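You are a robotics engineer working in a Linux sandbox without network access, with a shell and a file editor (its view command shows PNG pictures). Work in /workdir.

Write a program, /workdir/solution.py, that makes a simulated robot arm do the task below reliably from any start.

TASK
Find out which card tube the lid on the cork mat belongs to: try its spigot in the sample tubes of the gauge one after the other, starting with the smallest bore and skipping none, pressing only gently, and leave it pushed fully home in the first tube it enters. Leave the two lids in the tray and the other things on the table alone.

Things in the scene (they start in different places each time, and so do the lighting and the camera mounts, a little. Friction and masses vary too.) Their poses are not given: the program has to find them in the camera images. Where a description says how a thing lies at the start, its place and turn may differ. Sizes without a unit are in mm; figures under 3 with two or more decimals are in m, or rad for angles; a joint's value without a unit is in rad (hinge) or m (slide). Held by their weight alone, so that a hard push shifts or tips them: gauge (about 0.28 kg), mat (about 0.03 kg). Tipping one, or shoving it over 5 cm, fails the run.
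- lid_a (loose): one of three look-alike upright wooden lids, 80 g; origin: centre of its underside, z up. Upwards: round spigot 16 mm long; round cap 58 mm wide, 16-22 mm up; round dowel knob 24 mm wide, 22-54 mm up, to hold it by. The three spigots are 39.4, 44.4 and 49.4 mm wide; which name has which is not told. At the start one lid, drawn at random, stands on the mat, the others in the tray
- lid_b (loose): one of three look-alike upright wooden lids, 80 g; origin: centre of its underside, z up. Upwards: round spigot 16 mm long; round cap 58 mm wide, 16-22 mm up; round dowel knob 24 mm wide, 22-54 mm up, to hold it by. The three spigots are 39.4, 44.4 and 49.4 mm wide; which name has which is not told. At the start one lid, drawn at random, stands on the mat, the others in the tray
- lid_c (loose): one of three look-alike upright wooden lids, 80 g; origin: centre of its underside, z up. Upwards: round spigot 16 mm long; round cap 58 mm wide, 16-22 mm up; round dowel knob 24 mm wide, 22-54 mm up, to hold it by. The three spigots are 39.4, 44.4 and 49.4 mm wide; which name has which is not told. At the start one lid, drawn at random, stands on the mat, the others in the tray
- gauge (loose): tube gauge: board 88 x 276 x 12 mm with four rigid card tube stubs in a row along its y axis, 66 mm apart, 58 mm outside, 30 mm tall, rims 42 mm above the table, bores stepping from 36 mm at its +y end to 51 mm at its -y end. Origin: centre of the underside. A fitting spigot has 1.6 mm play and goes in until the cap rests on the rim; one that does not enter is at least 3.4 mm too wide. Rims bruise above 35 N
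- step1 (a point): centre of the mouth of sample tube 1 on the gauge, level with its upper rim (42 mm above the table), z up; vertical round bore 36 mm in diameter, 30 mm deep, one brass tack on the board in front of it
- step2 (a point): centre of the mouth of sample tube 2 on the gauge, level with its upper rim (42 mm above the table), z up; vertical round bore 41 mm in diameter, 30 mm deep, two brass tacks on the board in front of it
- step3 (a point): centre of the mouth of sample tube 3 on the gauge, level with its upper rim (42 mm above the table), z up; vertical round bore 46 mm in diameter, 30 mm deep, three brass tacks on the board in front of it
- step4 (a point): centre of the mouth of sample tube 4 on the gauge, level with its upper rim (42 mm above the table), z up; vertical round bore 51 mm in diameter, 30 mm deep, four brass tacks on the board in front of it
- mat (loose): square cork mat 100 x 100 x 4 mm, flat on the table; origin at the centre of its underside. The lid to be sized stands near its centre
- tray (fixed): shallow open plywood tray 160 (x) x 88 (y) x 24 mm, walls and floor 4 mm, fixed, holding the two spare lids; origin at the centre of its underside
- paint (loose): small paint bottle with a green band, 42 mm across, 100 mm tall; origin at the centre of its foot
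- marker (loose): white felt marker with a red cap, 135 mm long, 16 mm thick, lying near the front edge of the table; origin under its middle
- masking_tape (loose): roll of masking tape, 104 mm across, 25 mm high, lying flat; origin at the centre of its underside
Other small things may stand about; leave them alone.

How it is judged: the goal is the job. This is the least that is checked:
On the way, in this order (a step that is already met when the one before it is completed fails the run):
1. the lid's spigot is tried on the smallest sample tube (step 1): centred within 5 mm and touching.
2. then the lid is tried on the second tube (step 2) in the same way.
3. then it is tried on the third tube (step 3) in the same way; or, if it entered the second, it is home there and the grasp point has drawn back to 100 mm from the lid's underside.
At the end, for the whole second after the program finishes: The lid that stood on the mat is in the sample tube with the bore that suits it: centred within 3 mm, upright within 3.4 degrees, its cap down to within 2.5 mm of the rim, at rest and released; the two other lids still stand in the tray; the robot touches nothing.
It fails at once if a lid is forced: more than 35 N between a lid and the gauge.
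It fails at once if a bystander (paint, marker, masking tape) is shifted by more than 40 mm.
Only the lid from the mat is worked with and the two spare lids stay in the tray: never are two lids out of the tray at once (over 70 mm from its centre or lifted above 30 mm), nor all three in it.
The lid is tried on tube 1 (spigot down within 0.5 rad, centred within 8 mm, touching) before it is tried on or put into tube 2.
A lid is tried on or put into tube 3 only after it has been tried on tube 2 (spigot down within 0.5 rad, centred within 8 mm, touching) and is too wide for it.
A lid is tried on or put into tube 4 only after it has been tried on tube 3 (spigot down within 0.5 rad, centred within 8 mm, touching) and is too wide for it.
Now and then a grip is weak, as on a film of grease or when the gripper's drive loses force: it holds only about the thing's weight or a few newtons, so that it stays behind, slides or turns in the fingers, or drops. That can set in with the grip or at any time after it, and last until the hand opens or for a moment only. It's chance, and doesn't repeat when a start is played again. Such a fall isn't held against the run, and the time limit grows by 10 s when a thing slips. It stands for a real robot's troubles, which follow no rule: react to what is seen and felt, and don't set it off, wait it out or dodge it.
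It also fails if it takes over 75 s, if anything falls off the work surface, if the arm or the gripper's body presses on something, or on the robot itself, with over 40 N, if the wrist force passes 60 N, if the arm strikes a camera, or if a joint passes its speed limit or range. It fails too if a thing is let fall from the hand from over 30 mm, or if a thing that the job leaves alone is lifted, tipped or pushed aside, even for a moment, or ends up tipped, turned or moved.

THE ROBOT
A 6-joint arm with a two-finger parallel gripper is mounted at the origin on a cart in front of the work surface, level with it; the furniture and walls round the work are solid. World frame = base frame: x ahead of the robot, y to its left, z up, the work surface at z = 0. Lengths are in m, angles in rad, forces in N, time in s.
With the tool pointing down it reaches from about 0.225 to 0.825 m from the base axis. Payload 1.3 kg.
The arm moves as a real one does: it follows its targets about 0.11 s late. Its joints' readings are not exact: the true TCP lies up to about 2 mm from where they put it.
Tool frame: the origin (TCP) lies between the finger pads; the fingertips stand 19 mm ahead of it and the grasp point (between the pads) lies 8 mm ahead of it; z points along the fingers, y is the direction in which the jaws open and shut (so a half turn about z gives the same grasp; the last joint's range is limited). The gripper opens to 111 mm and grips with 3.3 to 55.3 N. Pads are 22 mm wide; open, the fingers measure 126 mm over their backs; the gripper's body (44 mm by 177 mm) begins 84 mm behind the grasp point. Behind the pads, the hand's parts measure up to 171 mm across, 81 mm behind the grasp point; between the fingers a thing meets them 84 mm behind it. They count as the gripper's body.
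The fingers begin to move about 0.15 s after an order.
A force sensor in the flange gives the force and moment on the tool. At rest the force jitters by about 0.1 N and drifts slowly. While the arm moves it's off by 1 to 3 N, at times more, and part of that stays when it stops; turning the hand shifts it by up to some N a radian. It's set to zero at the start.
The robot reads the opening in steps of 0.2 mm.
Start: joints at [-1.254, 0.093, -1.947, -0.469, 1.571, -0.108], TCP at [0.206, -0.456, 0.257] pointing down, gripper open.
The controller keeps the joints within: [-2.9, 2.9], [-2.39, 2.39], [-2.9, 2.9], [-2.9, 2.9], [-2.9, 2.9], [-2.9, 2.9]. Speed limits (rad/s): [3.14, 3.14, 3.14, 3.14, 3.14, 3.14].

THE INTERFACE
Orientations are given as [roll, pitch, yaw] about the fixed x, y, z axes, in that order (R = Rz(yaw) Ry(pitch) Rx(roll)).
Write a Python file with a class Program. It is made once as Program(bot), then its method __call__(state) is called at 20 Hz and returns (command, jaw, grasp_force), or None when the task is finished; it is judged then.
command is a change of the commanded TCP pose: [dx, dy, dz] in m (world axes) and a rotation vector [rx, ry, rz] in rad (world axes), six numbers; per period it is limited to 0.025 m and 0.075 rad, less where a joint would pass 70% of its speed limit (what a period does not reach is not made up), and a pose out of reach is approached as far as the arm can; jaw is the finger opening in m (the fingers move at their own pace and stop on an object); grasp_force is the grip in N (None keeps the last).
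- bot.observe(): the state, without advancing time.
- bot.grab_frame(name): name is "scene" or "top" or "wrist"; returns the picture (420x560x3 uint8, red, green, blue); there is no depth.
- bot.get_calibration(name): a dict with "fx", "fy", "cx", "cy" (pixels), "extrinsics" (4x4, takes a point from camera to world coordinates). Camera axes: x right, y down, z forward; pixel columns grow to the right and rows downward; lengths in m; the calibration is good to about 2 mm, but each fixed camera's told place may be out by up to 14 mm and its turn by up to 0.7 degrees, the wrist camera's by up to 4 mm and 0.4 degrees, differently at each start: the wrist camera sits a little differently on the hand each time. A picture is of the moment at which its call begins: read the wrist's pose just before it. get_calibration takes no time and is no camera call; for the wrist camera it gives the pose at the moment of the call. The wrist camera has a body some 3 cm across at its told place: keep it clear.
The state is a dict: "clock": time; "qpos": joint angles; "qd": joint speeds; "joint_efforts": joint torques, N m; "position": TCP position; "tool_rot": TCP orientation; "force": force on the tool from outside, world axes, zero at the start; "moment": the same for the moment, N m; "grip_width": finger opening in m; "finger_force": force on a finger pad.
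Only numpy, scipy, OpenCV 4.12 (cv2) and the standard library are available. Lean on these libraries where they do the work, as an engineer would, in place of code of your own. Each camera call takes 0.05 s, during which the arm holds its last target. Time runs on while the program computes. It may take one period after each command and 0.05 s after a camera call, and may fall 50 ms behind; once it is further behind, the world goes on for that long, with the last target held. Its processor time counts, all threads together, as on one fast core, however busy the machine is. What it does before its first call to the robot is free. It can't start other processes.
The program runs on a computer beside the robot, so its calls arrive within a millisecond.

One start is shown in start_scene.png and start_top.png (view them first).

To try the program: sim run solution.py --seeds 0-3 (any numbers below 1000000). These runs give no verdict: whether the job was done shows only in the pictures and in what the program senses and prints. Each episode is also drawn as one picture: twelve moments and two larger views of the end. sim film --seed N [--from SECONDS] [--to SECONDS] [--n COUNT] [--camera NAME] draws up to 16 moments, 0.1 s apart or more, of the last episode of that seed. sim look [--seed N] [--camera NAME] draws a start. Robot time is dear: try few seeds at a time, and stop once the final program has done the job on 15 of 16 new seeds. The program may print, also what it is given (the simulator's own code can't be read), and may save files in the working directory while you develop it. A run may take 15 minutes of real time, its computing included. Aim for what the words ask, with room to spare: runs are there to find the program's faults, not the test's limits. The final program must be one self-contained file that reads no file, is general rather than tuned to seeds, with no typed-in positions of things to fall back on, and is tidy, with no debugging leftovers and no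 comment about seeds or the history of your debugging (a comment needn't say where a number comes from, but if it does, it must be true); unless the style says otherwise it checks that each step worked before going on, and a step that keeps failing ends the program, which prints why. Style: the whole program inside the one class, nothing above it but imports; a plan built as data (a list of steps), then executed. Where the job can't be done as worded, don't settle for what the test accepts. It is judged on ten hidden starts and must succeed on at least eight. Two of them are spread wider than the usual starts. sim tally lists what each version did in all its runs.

View /workdir/start_scene.png

View /workdir/start_top.png

```bash
cd /workdir; ls -la; sim --help; sim run --help; sim look --help; nproc; python3 -V
```

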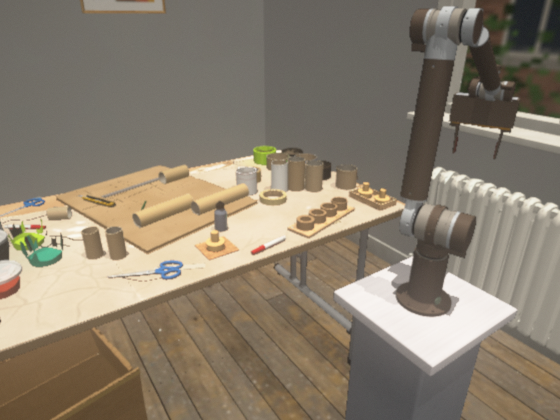

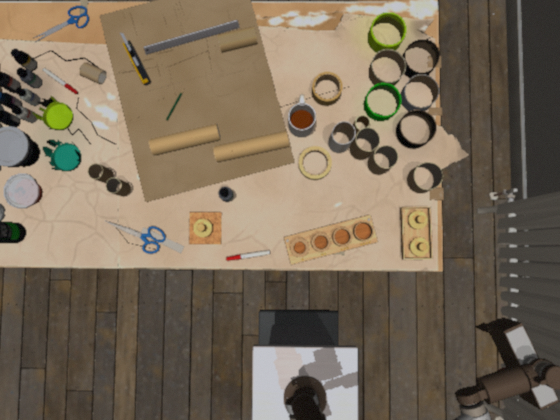

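```text
total 660
drwxr-xr-x  3 agent agent   4096 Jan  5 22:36 .
drwxr-xr-x 23 root  root    4096 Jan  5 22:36 ..
drwxr-xr-x  2 agent agent   4096 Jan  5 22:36 pics
-rw-r--r--  1 agent agent 320345 Jan  1  1970 start_scene.png
-rw-r--r--  1 agent agent 337692 Jan  1  1970 start_top.png
usage: sim [-h] {run,look,film,tally} ...

positional arguments:
  {run,look,film,tally}

options:
  -h, --help            show this help message and exit
usage: sim run [-h] [--seeds SEEDS] [--film] program

positional arguments:
  program

options:
  -h, --help     show this help message and exit
  --seeds SEEDS
  --film
usage: sim look [-h] [--seed SEED] [--camera CAMERA]

options:
  -h, --help       show this help message and exit
  --seed SEED
  --camera CAMERA
4
Python 3.13.15
```

```bash
cd /workdir; for s in 1 2 3 4 5 6; do sim look --seed $s --camera top; done; sim look --seed 1 --camera wrist; sim look --seed 1; ls pics; sim tally
```

```text
picture: /workdir/pics/look_1.png
picture: /workdir/pics/look_2.png
picture: /workdir/pics/look_3.png
picture: /workdir/pics/look_4.png
picture: /workdir/pics/look_5.png
picture: /workdir/pics/look_6.png
picture: /workdir/pics/look_7.png
picture: /workdir/pics/look_8.png
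look_1.png
look_2.png
look_3.png
look_4.png
look_5.png
look_6.png
look_7.png
look_8.png
no runs yet
```

```bash
cd /workdir; python3 -c "
import cv2,numpy as np
I=[cv2.imread(f'pics/look_{i}.png') for i in range(1,9)]
print([i.shape for i in I])
cv2.imwrite('m.png',np.vstack([np.hstack(I[0:2]),np.hstack(I[2:4]),np.hstack(I[4:6])]))"
```

View /workdir/m.png

View /workdir/pics/look_7.png

```text
[(420, 560, 3), (420, 560, 3), (420, 560, 3), (420, 560, 3), (420, 560, 3), (420, 560, 3), (420, 560, 3), (420, 560, 3)]
```

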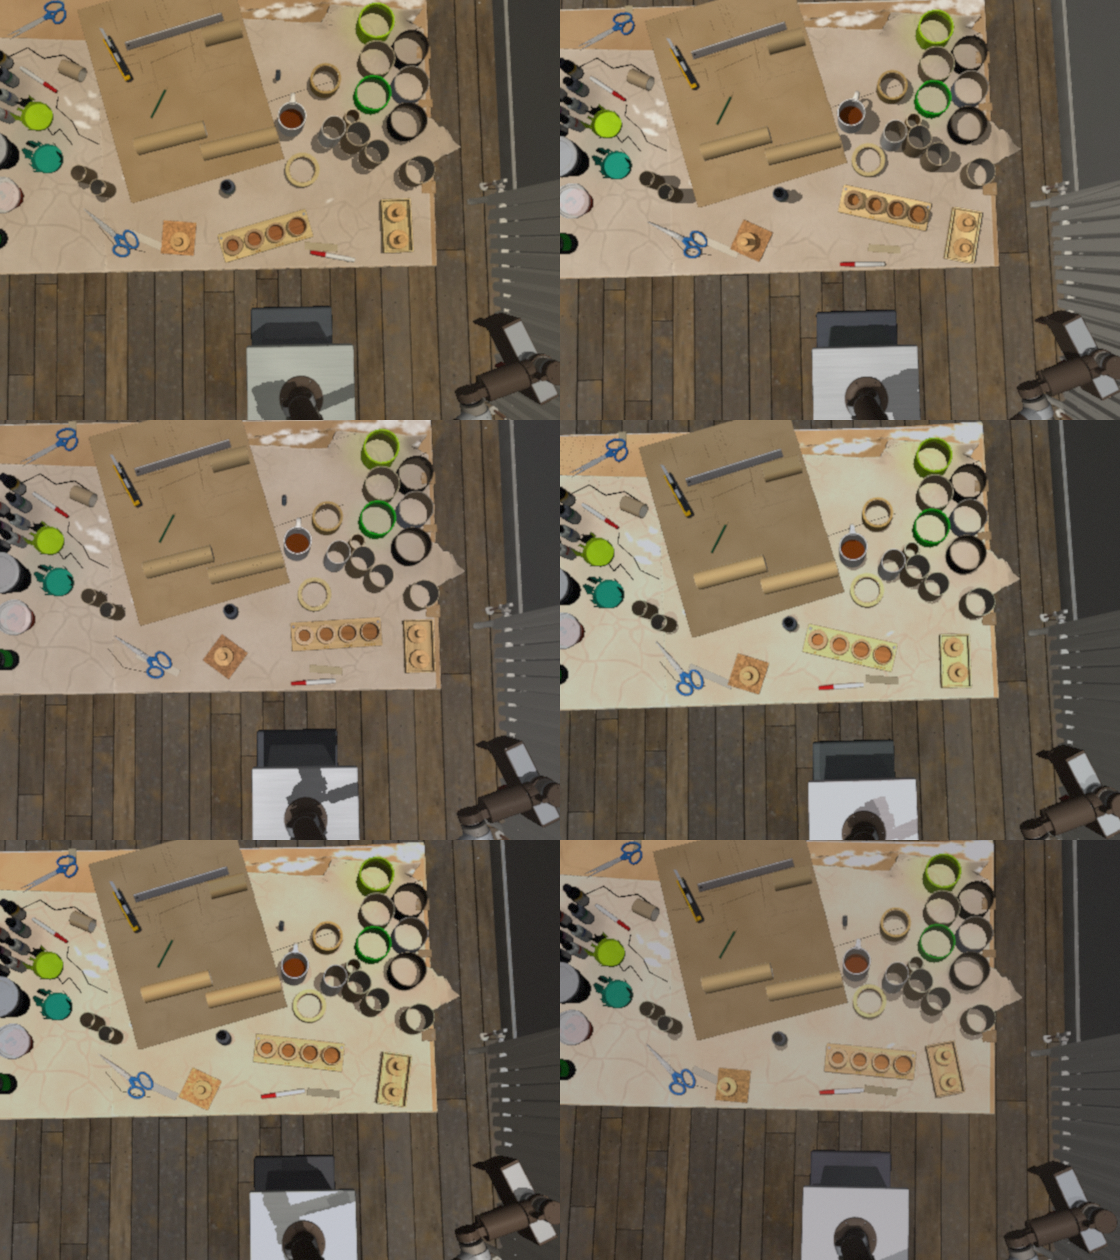

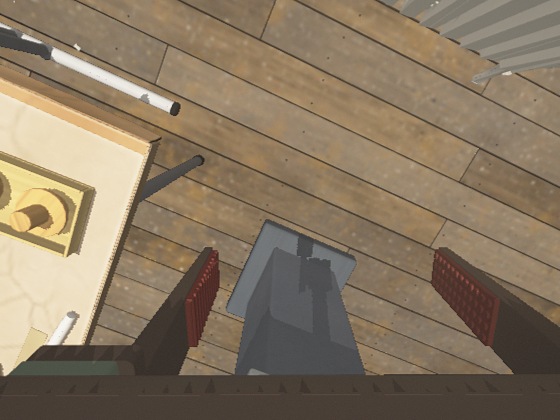

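```bash
cd /workdir; mkdir -p d; cat > p0.py <<'E'
import numpy as np
class Program:
    def __init__(s,bot):
        np.set_printoptions(precision=4,suppress=True)
        print(bot.observe())
        for n in ('top','scene','wrist'): print(n,bot.get_calibration(n))
    def __call__(s,st): return None
E
sim run p0.py --seeds 1
```

```text
seed 1: ran (1.3 s)
  peaks (forces smoothed over 0.04 s; joint_speed as a share of its limit): {'wrist_N': 0.04, 'joint_speed': 0.0}
  printed:
    {'clock': 0.0, 'qpos': array([-1.2542,  0.0928, -1.9541, -0.4595,  1.572 , -0.1076]), 'qd': array([-0.0012, -0.0002, -0.0017,  0.0006,  0.0023,  0.002 ]), 'joint_efforts': array([  0.0081, -16.4978,   7.9838,  -1.5898,   0.0071,   0.0071]), 'position': array([ 0.2046, -0.4514,  0.2528]), 'tool_rot': array([-3.1386,  0.0164, -1.1466]), 'force': array([0., 0., 0.]), 'moment': array([0.0124, 0.0083, 0.0047]), 'finger_force': 0.0, 'grip_width': 0.1111}
    top {'fx': 451.3450043544322, 'fy': 451.3450043544322, 'cx': 277.06272309481784, 'cy': 214.97707986025287, 'extrinsics': array([[-0.019 , -0.9983,  0.0546,  0.4582],
           [-0.9998,  0.019 , -0.0013,  0.0789],
           [ 0.0002, -0.0546, -0.9985,  1.3603],
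           [ 0.    ,  0.    ,  0.    ,  1.    ]])}
    scene {'fx': 408.708917642888, 'fy': 408.708917642888, 'cx': 274.8518877023402, 'cy': 206.03672632507886, 'extrinsics': array([[-0.5437, -0.338 ,  0.7682, -0.4755],
           [-0.8392,  0.2284, -0.4935,  0.7648],
           [-0.0087, -0.913 , -0.4078,  0.6054],
           [ 0.    ,  0.    ,  0.    ,  1.    ]])}
    wrist {'fx': 340.05848731169624, 'fy': 340.05848731169624, 'cx': 283.1485176437906, 'cy': 208.68669564393545, 'extrinsics': array([[-0.9112, -0.3966, -0.1112,  0.2576],
           [-0.4119,  0.8754,  0.253 , -0.5113],
           [-0.003 ,  0.2763, -0.9611,  0.3977],
           [ 0.    ,  0.    ,  0.    ,  1.    ]])}
1 run
```

```bash
cd /workdir; python3 -c "
import cv2,numpy as np
I=[cv2.resize(cv2.imread(f'pics/look_{i}.png')[170:290,130:450],None,fx=3,fy=3,interpolation=cv2.INTER_CUBIC) for i in range(1,7)]
cv2.imwrite('m.png',np.vstack([np.hstack(I[0:2]),np.hstack(I[2:4]),np.hstack(I[4:6])]))"
cat > p1.py <<'E'
import numpy as np, cv2, pickle
from scipy.spatial.transform import Rotation as Rot
class Program:
    def __init__(s,bot):
        s.bot=bot; s.g=s.run(); st=bot.observe(); s.p=st['position'].copy(); s.R=Rot.from_euler('xyz',st['tool_rot']); s.D=[]
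    def __call__(s,st):
        s.st=st; return next(s.g,None)
    def move(s,p,yaw,jaw=0.07):
        R=Rot.from_euler('xyz',[np.pi,0,yaw]); d=np.array(p)-s.p; r=(R*s.R.inv()).as_rotvec()
        n=int(max(np.linalg.norm(d)/0.012,np.linalg.norm(r)/0.04,10)); u=np.linspace(0,1,n+1); u=np.diff(u*u*(3-2*u))
        for k in u: yield np.r_[d*k,r*k],jaw,20
        s.p=np.array(p); s.R=R
        for k in range(8): yield np.zeros(6),jaw,20
        print(s.st['clock'],np.round((s.st['position']-s.p)*1e3,2),np.round(s.st['tool_rot'],4),np.round(s.st['force'],2))
    def snap(s,n):
        st=s.bot.observe(); c=s.bot.get_calibration(n); s.D.append((n,st,c,s.bot.grab_frame(n)))
    def run(s):
        s.snap('top'); s.snap('scene'); c=s.D[0][2]
        def w(u,v,z):
            T=c['extrinsics']; d=T[:3,:3]@[(u-c['cx'])/c['fx'],(v-c['cy'])/c['fy'],1]; return (T[:3,3]+d*(z-T[2,3])/d[2])[:2]
        g=w(265,236,.04); l=w(179,240,.02); print(g,l)
        for p,y in [((*g,.2),0),((*g,.1),0),((*g,.1),1.57),((*l,.15),0),((l[0]+.06,l[1],.1),0),((*l,.1),0),((*l,.085),0)]:
            if len(s.D)==5: yield from s.move((*g,.2),0)
            yield from s.move(p,y); s.snap('wrist')
        pickle.dump(s.D,open('d/a.pkl','wb'))
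E
sim run p1.py --seeds 1; python3 -c "
import pickle,cv2,numpy as np
D=pickle.load(open('d/a.pkl','rb'));I=[d[3][...,::-1] for d in D]
cv2.imwrite('m2.png',np.vstack([np.hstack(I[i:i+3]) for i in (0,3,6)]))"
```

View /workdir/m.png

View /workdir/m2.png

```text
seed 1: ran (14.5 s)
  peaks (forces smoothed over 0.04 s; joint_speed as a share of its limit): {'wrist_N': 2.38, 'joint_speed': 0.4}
  printed:
    [0.46951034 0.11365987] [0.46268142 0.3693255 ]
    3.1 [ 1.   -3.46  4.57] [ 3.139e+00 -1.590e-02  2.200e-03] [1.19 5.06 0.31]
    4.05 [ 2.67 -3.58  5.78] [ 3.1389e+00 -1.9500e-02  1.7000e-03] [1.55 5.35 0.23]
    6.45 [ 0.97 -5.19  3.77] [ 3.1398 -0.012   1.5727] [-4.13  8.52 -0.02]
    8.85 [ 1.38 -4.54  4.2 ] [ 3.1385 -0.0154 -0.0033] [1.71 4.94 0.08]
    10.3 [ 1.05 -3.6   5.27] [ 3.1404e+00 -1.6500e-02  1.2000e-03] [2.06 4.74 0.3 ]
    11.25 [ 1.07 -3.85  4.82] [ 3.1352e+00 -1.7900e-02  2.4000e-03] [1.89 4.96 0.37]
    12.2 [ 4.04 -6.97  4.31] [ 3.1356 -0.0181 -0.0042] [1.62 5.4  0.47]
    13.15 [ 1.38 -4.05  4.9 ] [ 3.1391e+00 -1.6500e-02  8.0000e-04] [1.68 4.89 0.47]
seed 1 drawn, picture: /workdir/pics/film_2_1.png
1 run
```

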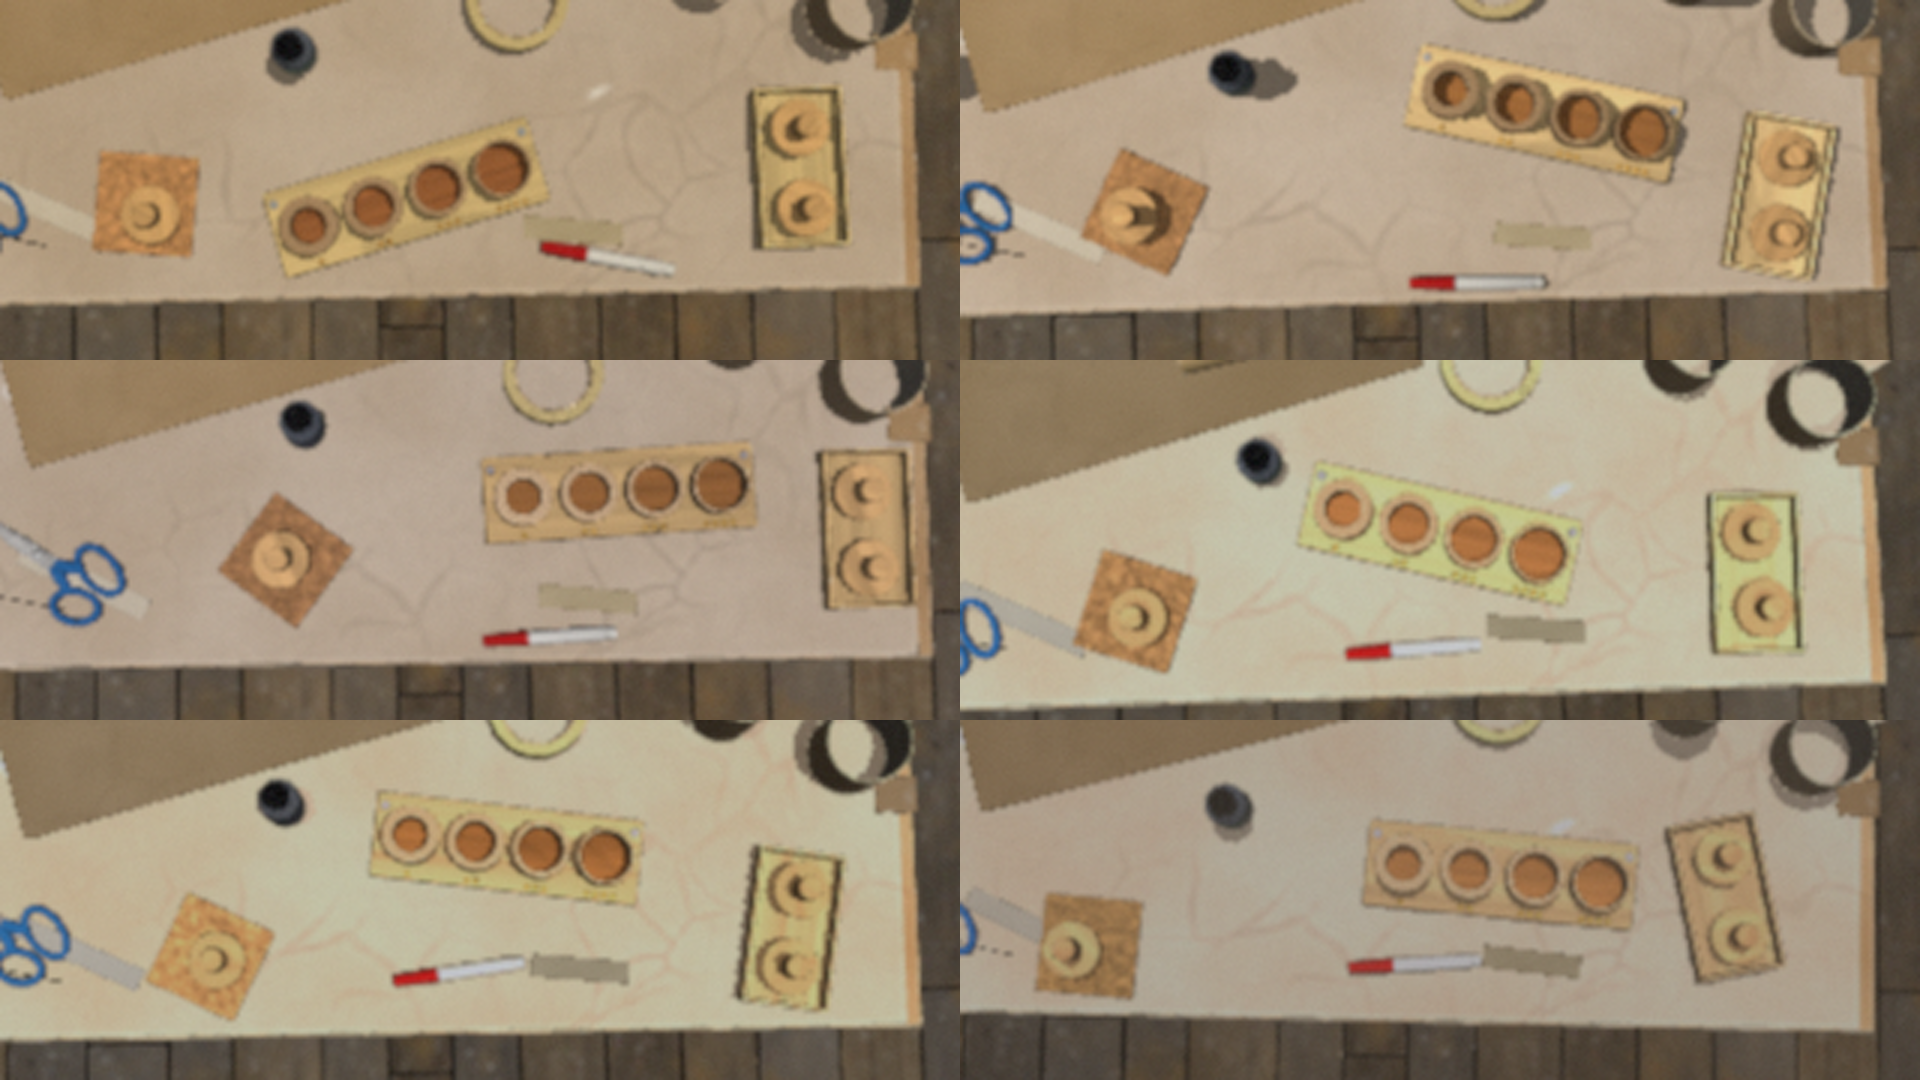

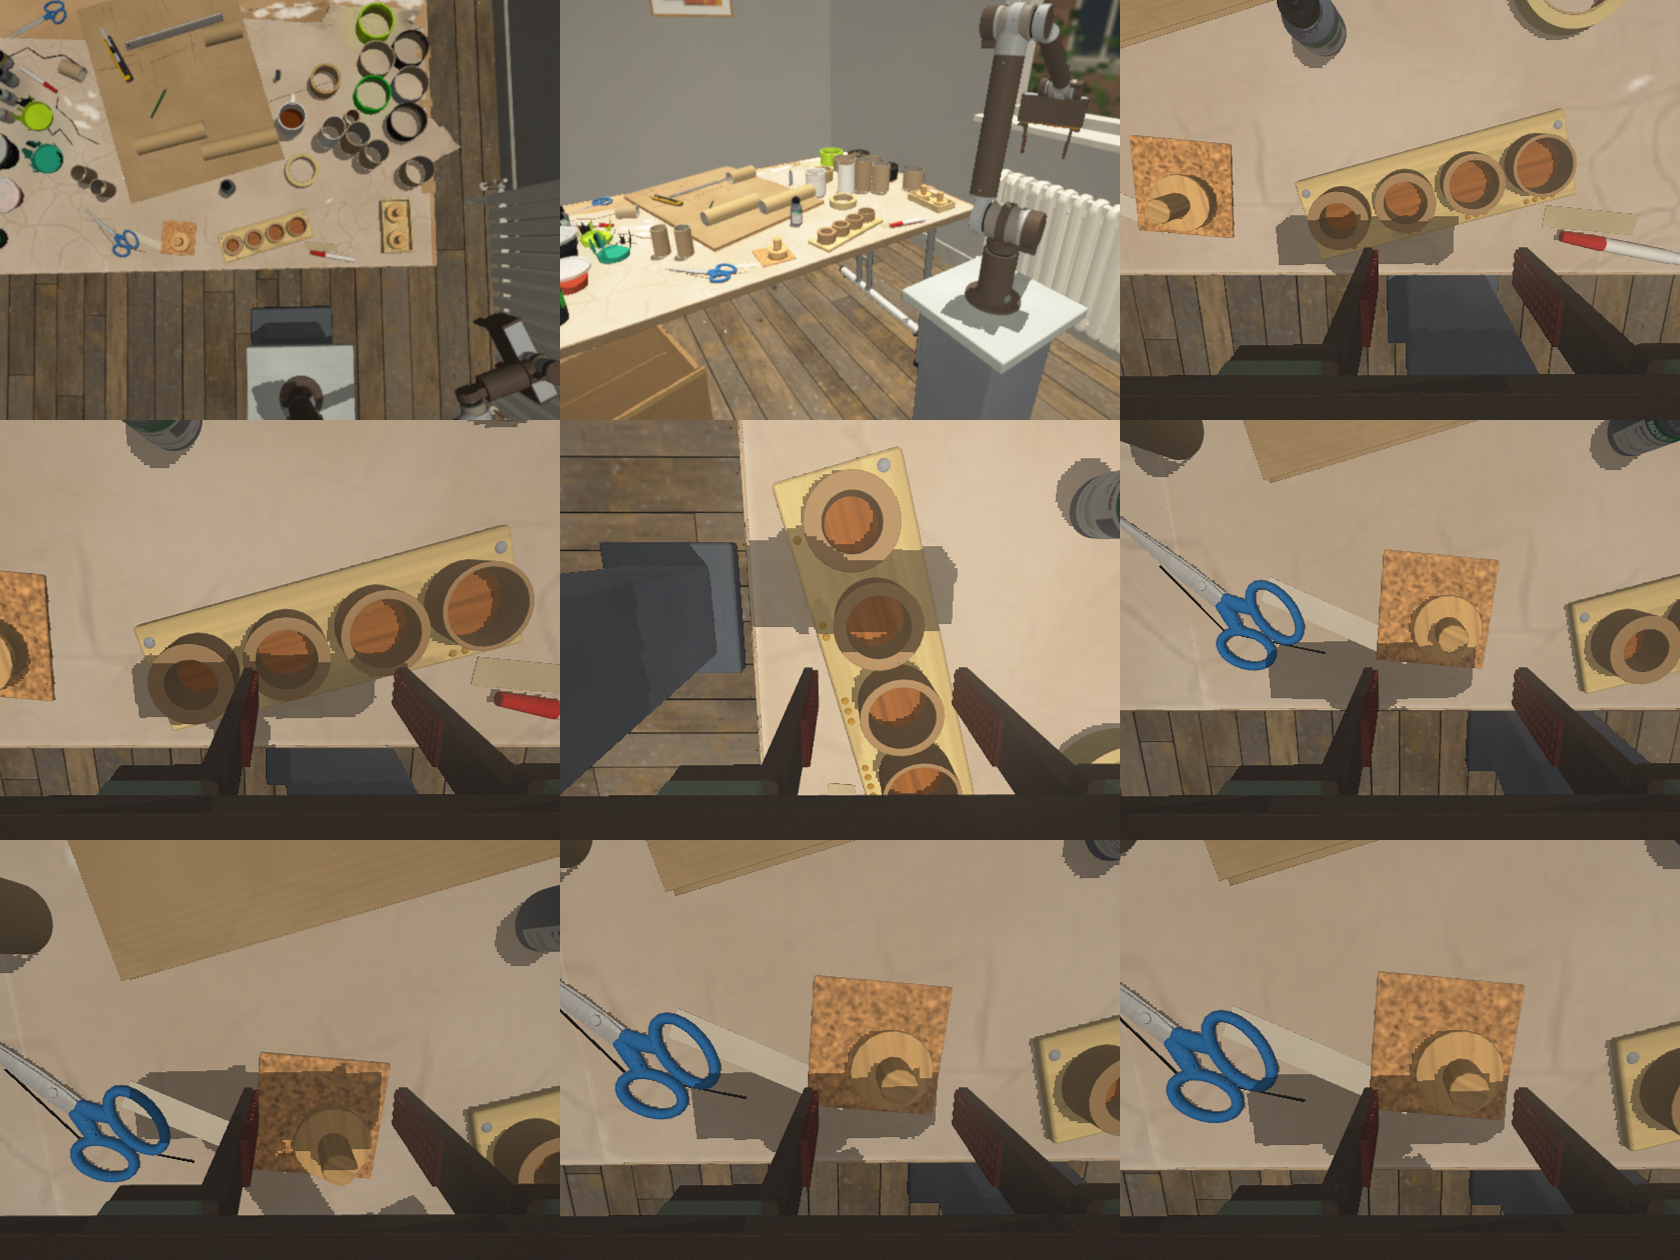

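```bash
cd /workdir; cat > an0.py <<'E'
import pickle,cv2,numpy as np
from scipy.spatial.transform import Rotation as Rot
np.set_printoptions(precision=4,suppress=True)
D=pickle.load(open('d/a.pkl','rb'))
for n,st,c,im in D[2:]:
    R=Rot.from_euler('xyz',st['tool_rot']).as_matrix();T=c['extrinsics']
    print(R.T@(T[:3,3]-st['position']),Rot.from_matrix(R.T@T[:3,:3]).as_euler('xyz'),st['qpos'],st['qd'])
def w(c,u,v,z):
    T=c['extrinsics']; d=T[:3,:3]@[(u-c['cx'])/c['fx'],(v-c['cy'])/c['fy'],1]; return (T[:3,3]+d*(z-T[2,3])/d[2])[:2]
print(w(D[5][2],1447-1120,626-420,.026),w(D[8][2],1460-1120,1075-840,.026))
print(w(D[3][2],190,683-420,.042),w(D[3][2],285,658-420,.042),w(D[4][2],852-560,521-420,.042),w(D[4][2],878-560,624-420,.042))
cv2.imwrite('m.png',np.hstack([cv2.resize(D[3][3][100:340,120:560,::-1],None,fx=3,fy=3,interpolation=cv2.INTER_CUBIC),cv2.resize(D[8][3][100:340,240:420,::-1],None,fx=3,fy=3,interpolation=cv2.INTER_CUBIC)]))
E
python3 an0.py
```

View /workdir/m.png

```text
[ 0.074  -0.024  -0.1461] [-0.2635  0.      1.5704] [ 0.1206  0.1274 -2.1017 -0.6738  1.5663  0.1184] [-0.0013  0.0042  0.0019  0.0009 -0.0035 -0.0003]
[ 0.074  -0.024  -0.1461] [-0.2635  0.      1.5704] [ 0.1202  0.3457 -2.2303 -1.0241  1.5659  0.1184] [ 0.0009  0.0021 -0.0149  0.0007  0.0007 -0.001 ]
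[ 0.074  -0.024  -0.1461] [-0.2635  0.      1.5704] [ 0.1101  0.3456 -2.2274 -1.0054  1.5826 -1.4626] [-0.0022  0.0007  0.0075  0.0034 -0.0086 -0.0027]
[ 0.074  -0.024  -0.1461] [-0.2635 -0.      1.5704] [ 0.5802  0.4332 -1.8508 -0.7264  1.5608  0.579 ] [-0.0021  0.0078  0.002  -0.0008 -0.0113 -0.0002]
[ 0.074  -0.024  -0.1461] [-0.2635 -0.      1.5704] [ 0.5298  0.6076 -1.7358 -0.7848  1.5562  0.5273] [-0.0374  0.0022  0.0025 -0.0062 -0.1196  0.0012]
[ 0.074  -0.0241 -0.1461] [-0.2635  0.      1.5704] [ 0.5744  0.5258 -1.8974 -0.8642  1.5559  0.5785] [ 0.0045 -0.0111 -0.0074  0.0014  0.2687 -0.0033]
[ 0.074  -0.024  -0.1461] [-0.2635  0.      1.5704] [ 0.5797  0.5536 -1.9094 -0.9046  1.5597  0.5788] [ 0.0003  0.0032 -0.0007  0.     -0.0006  0.0008]
[0.4679 0.3529] [0.4647 0.352 ]
[0.4533 0.1959] [0.4709 0.1327] [0.4516 0.1922] [0.4686 0.1301]
```

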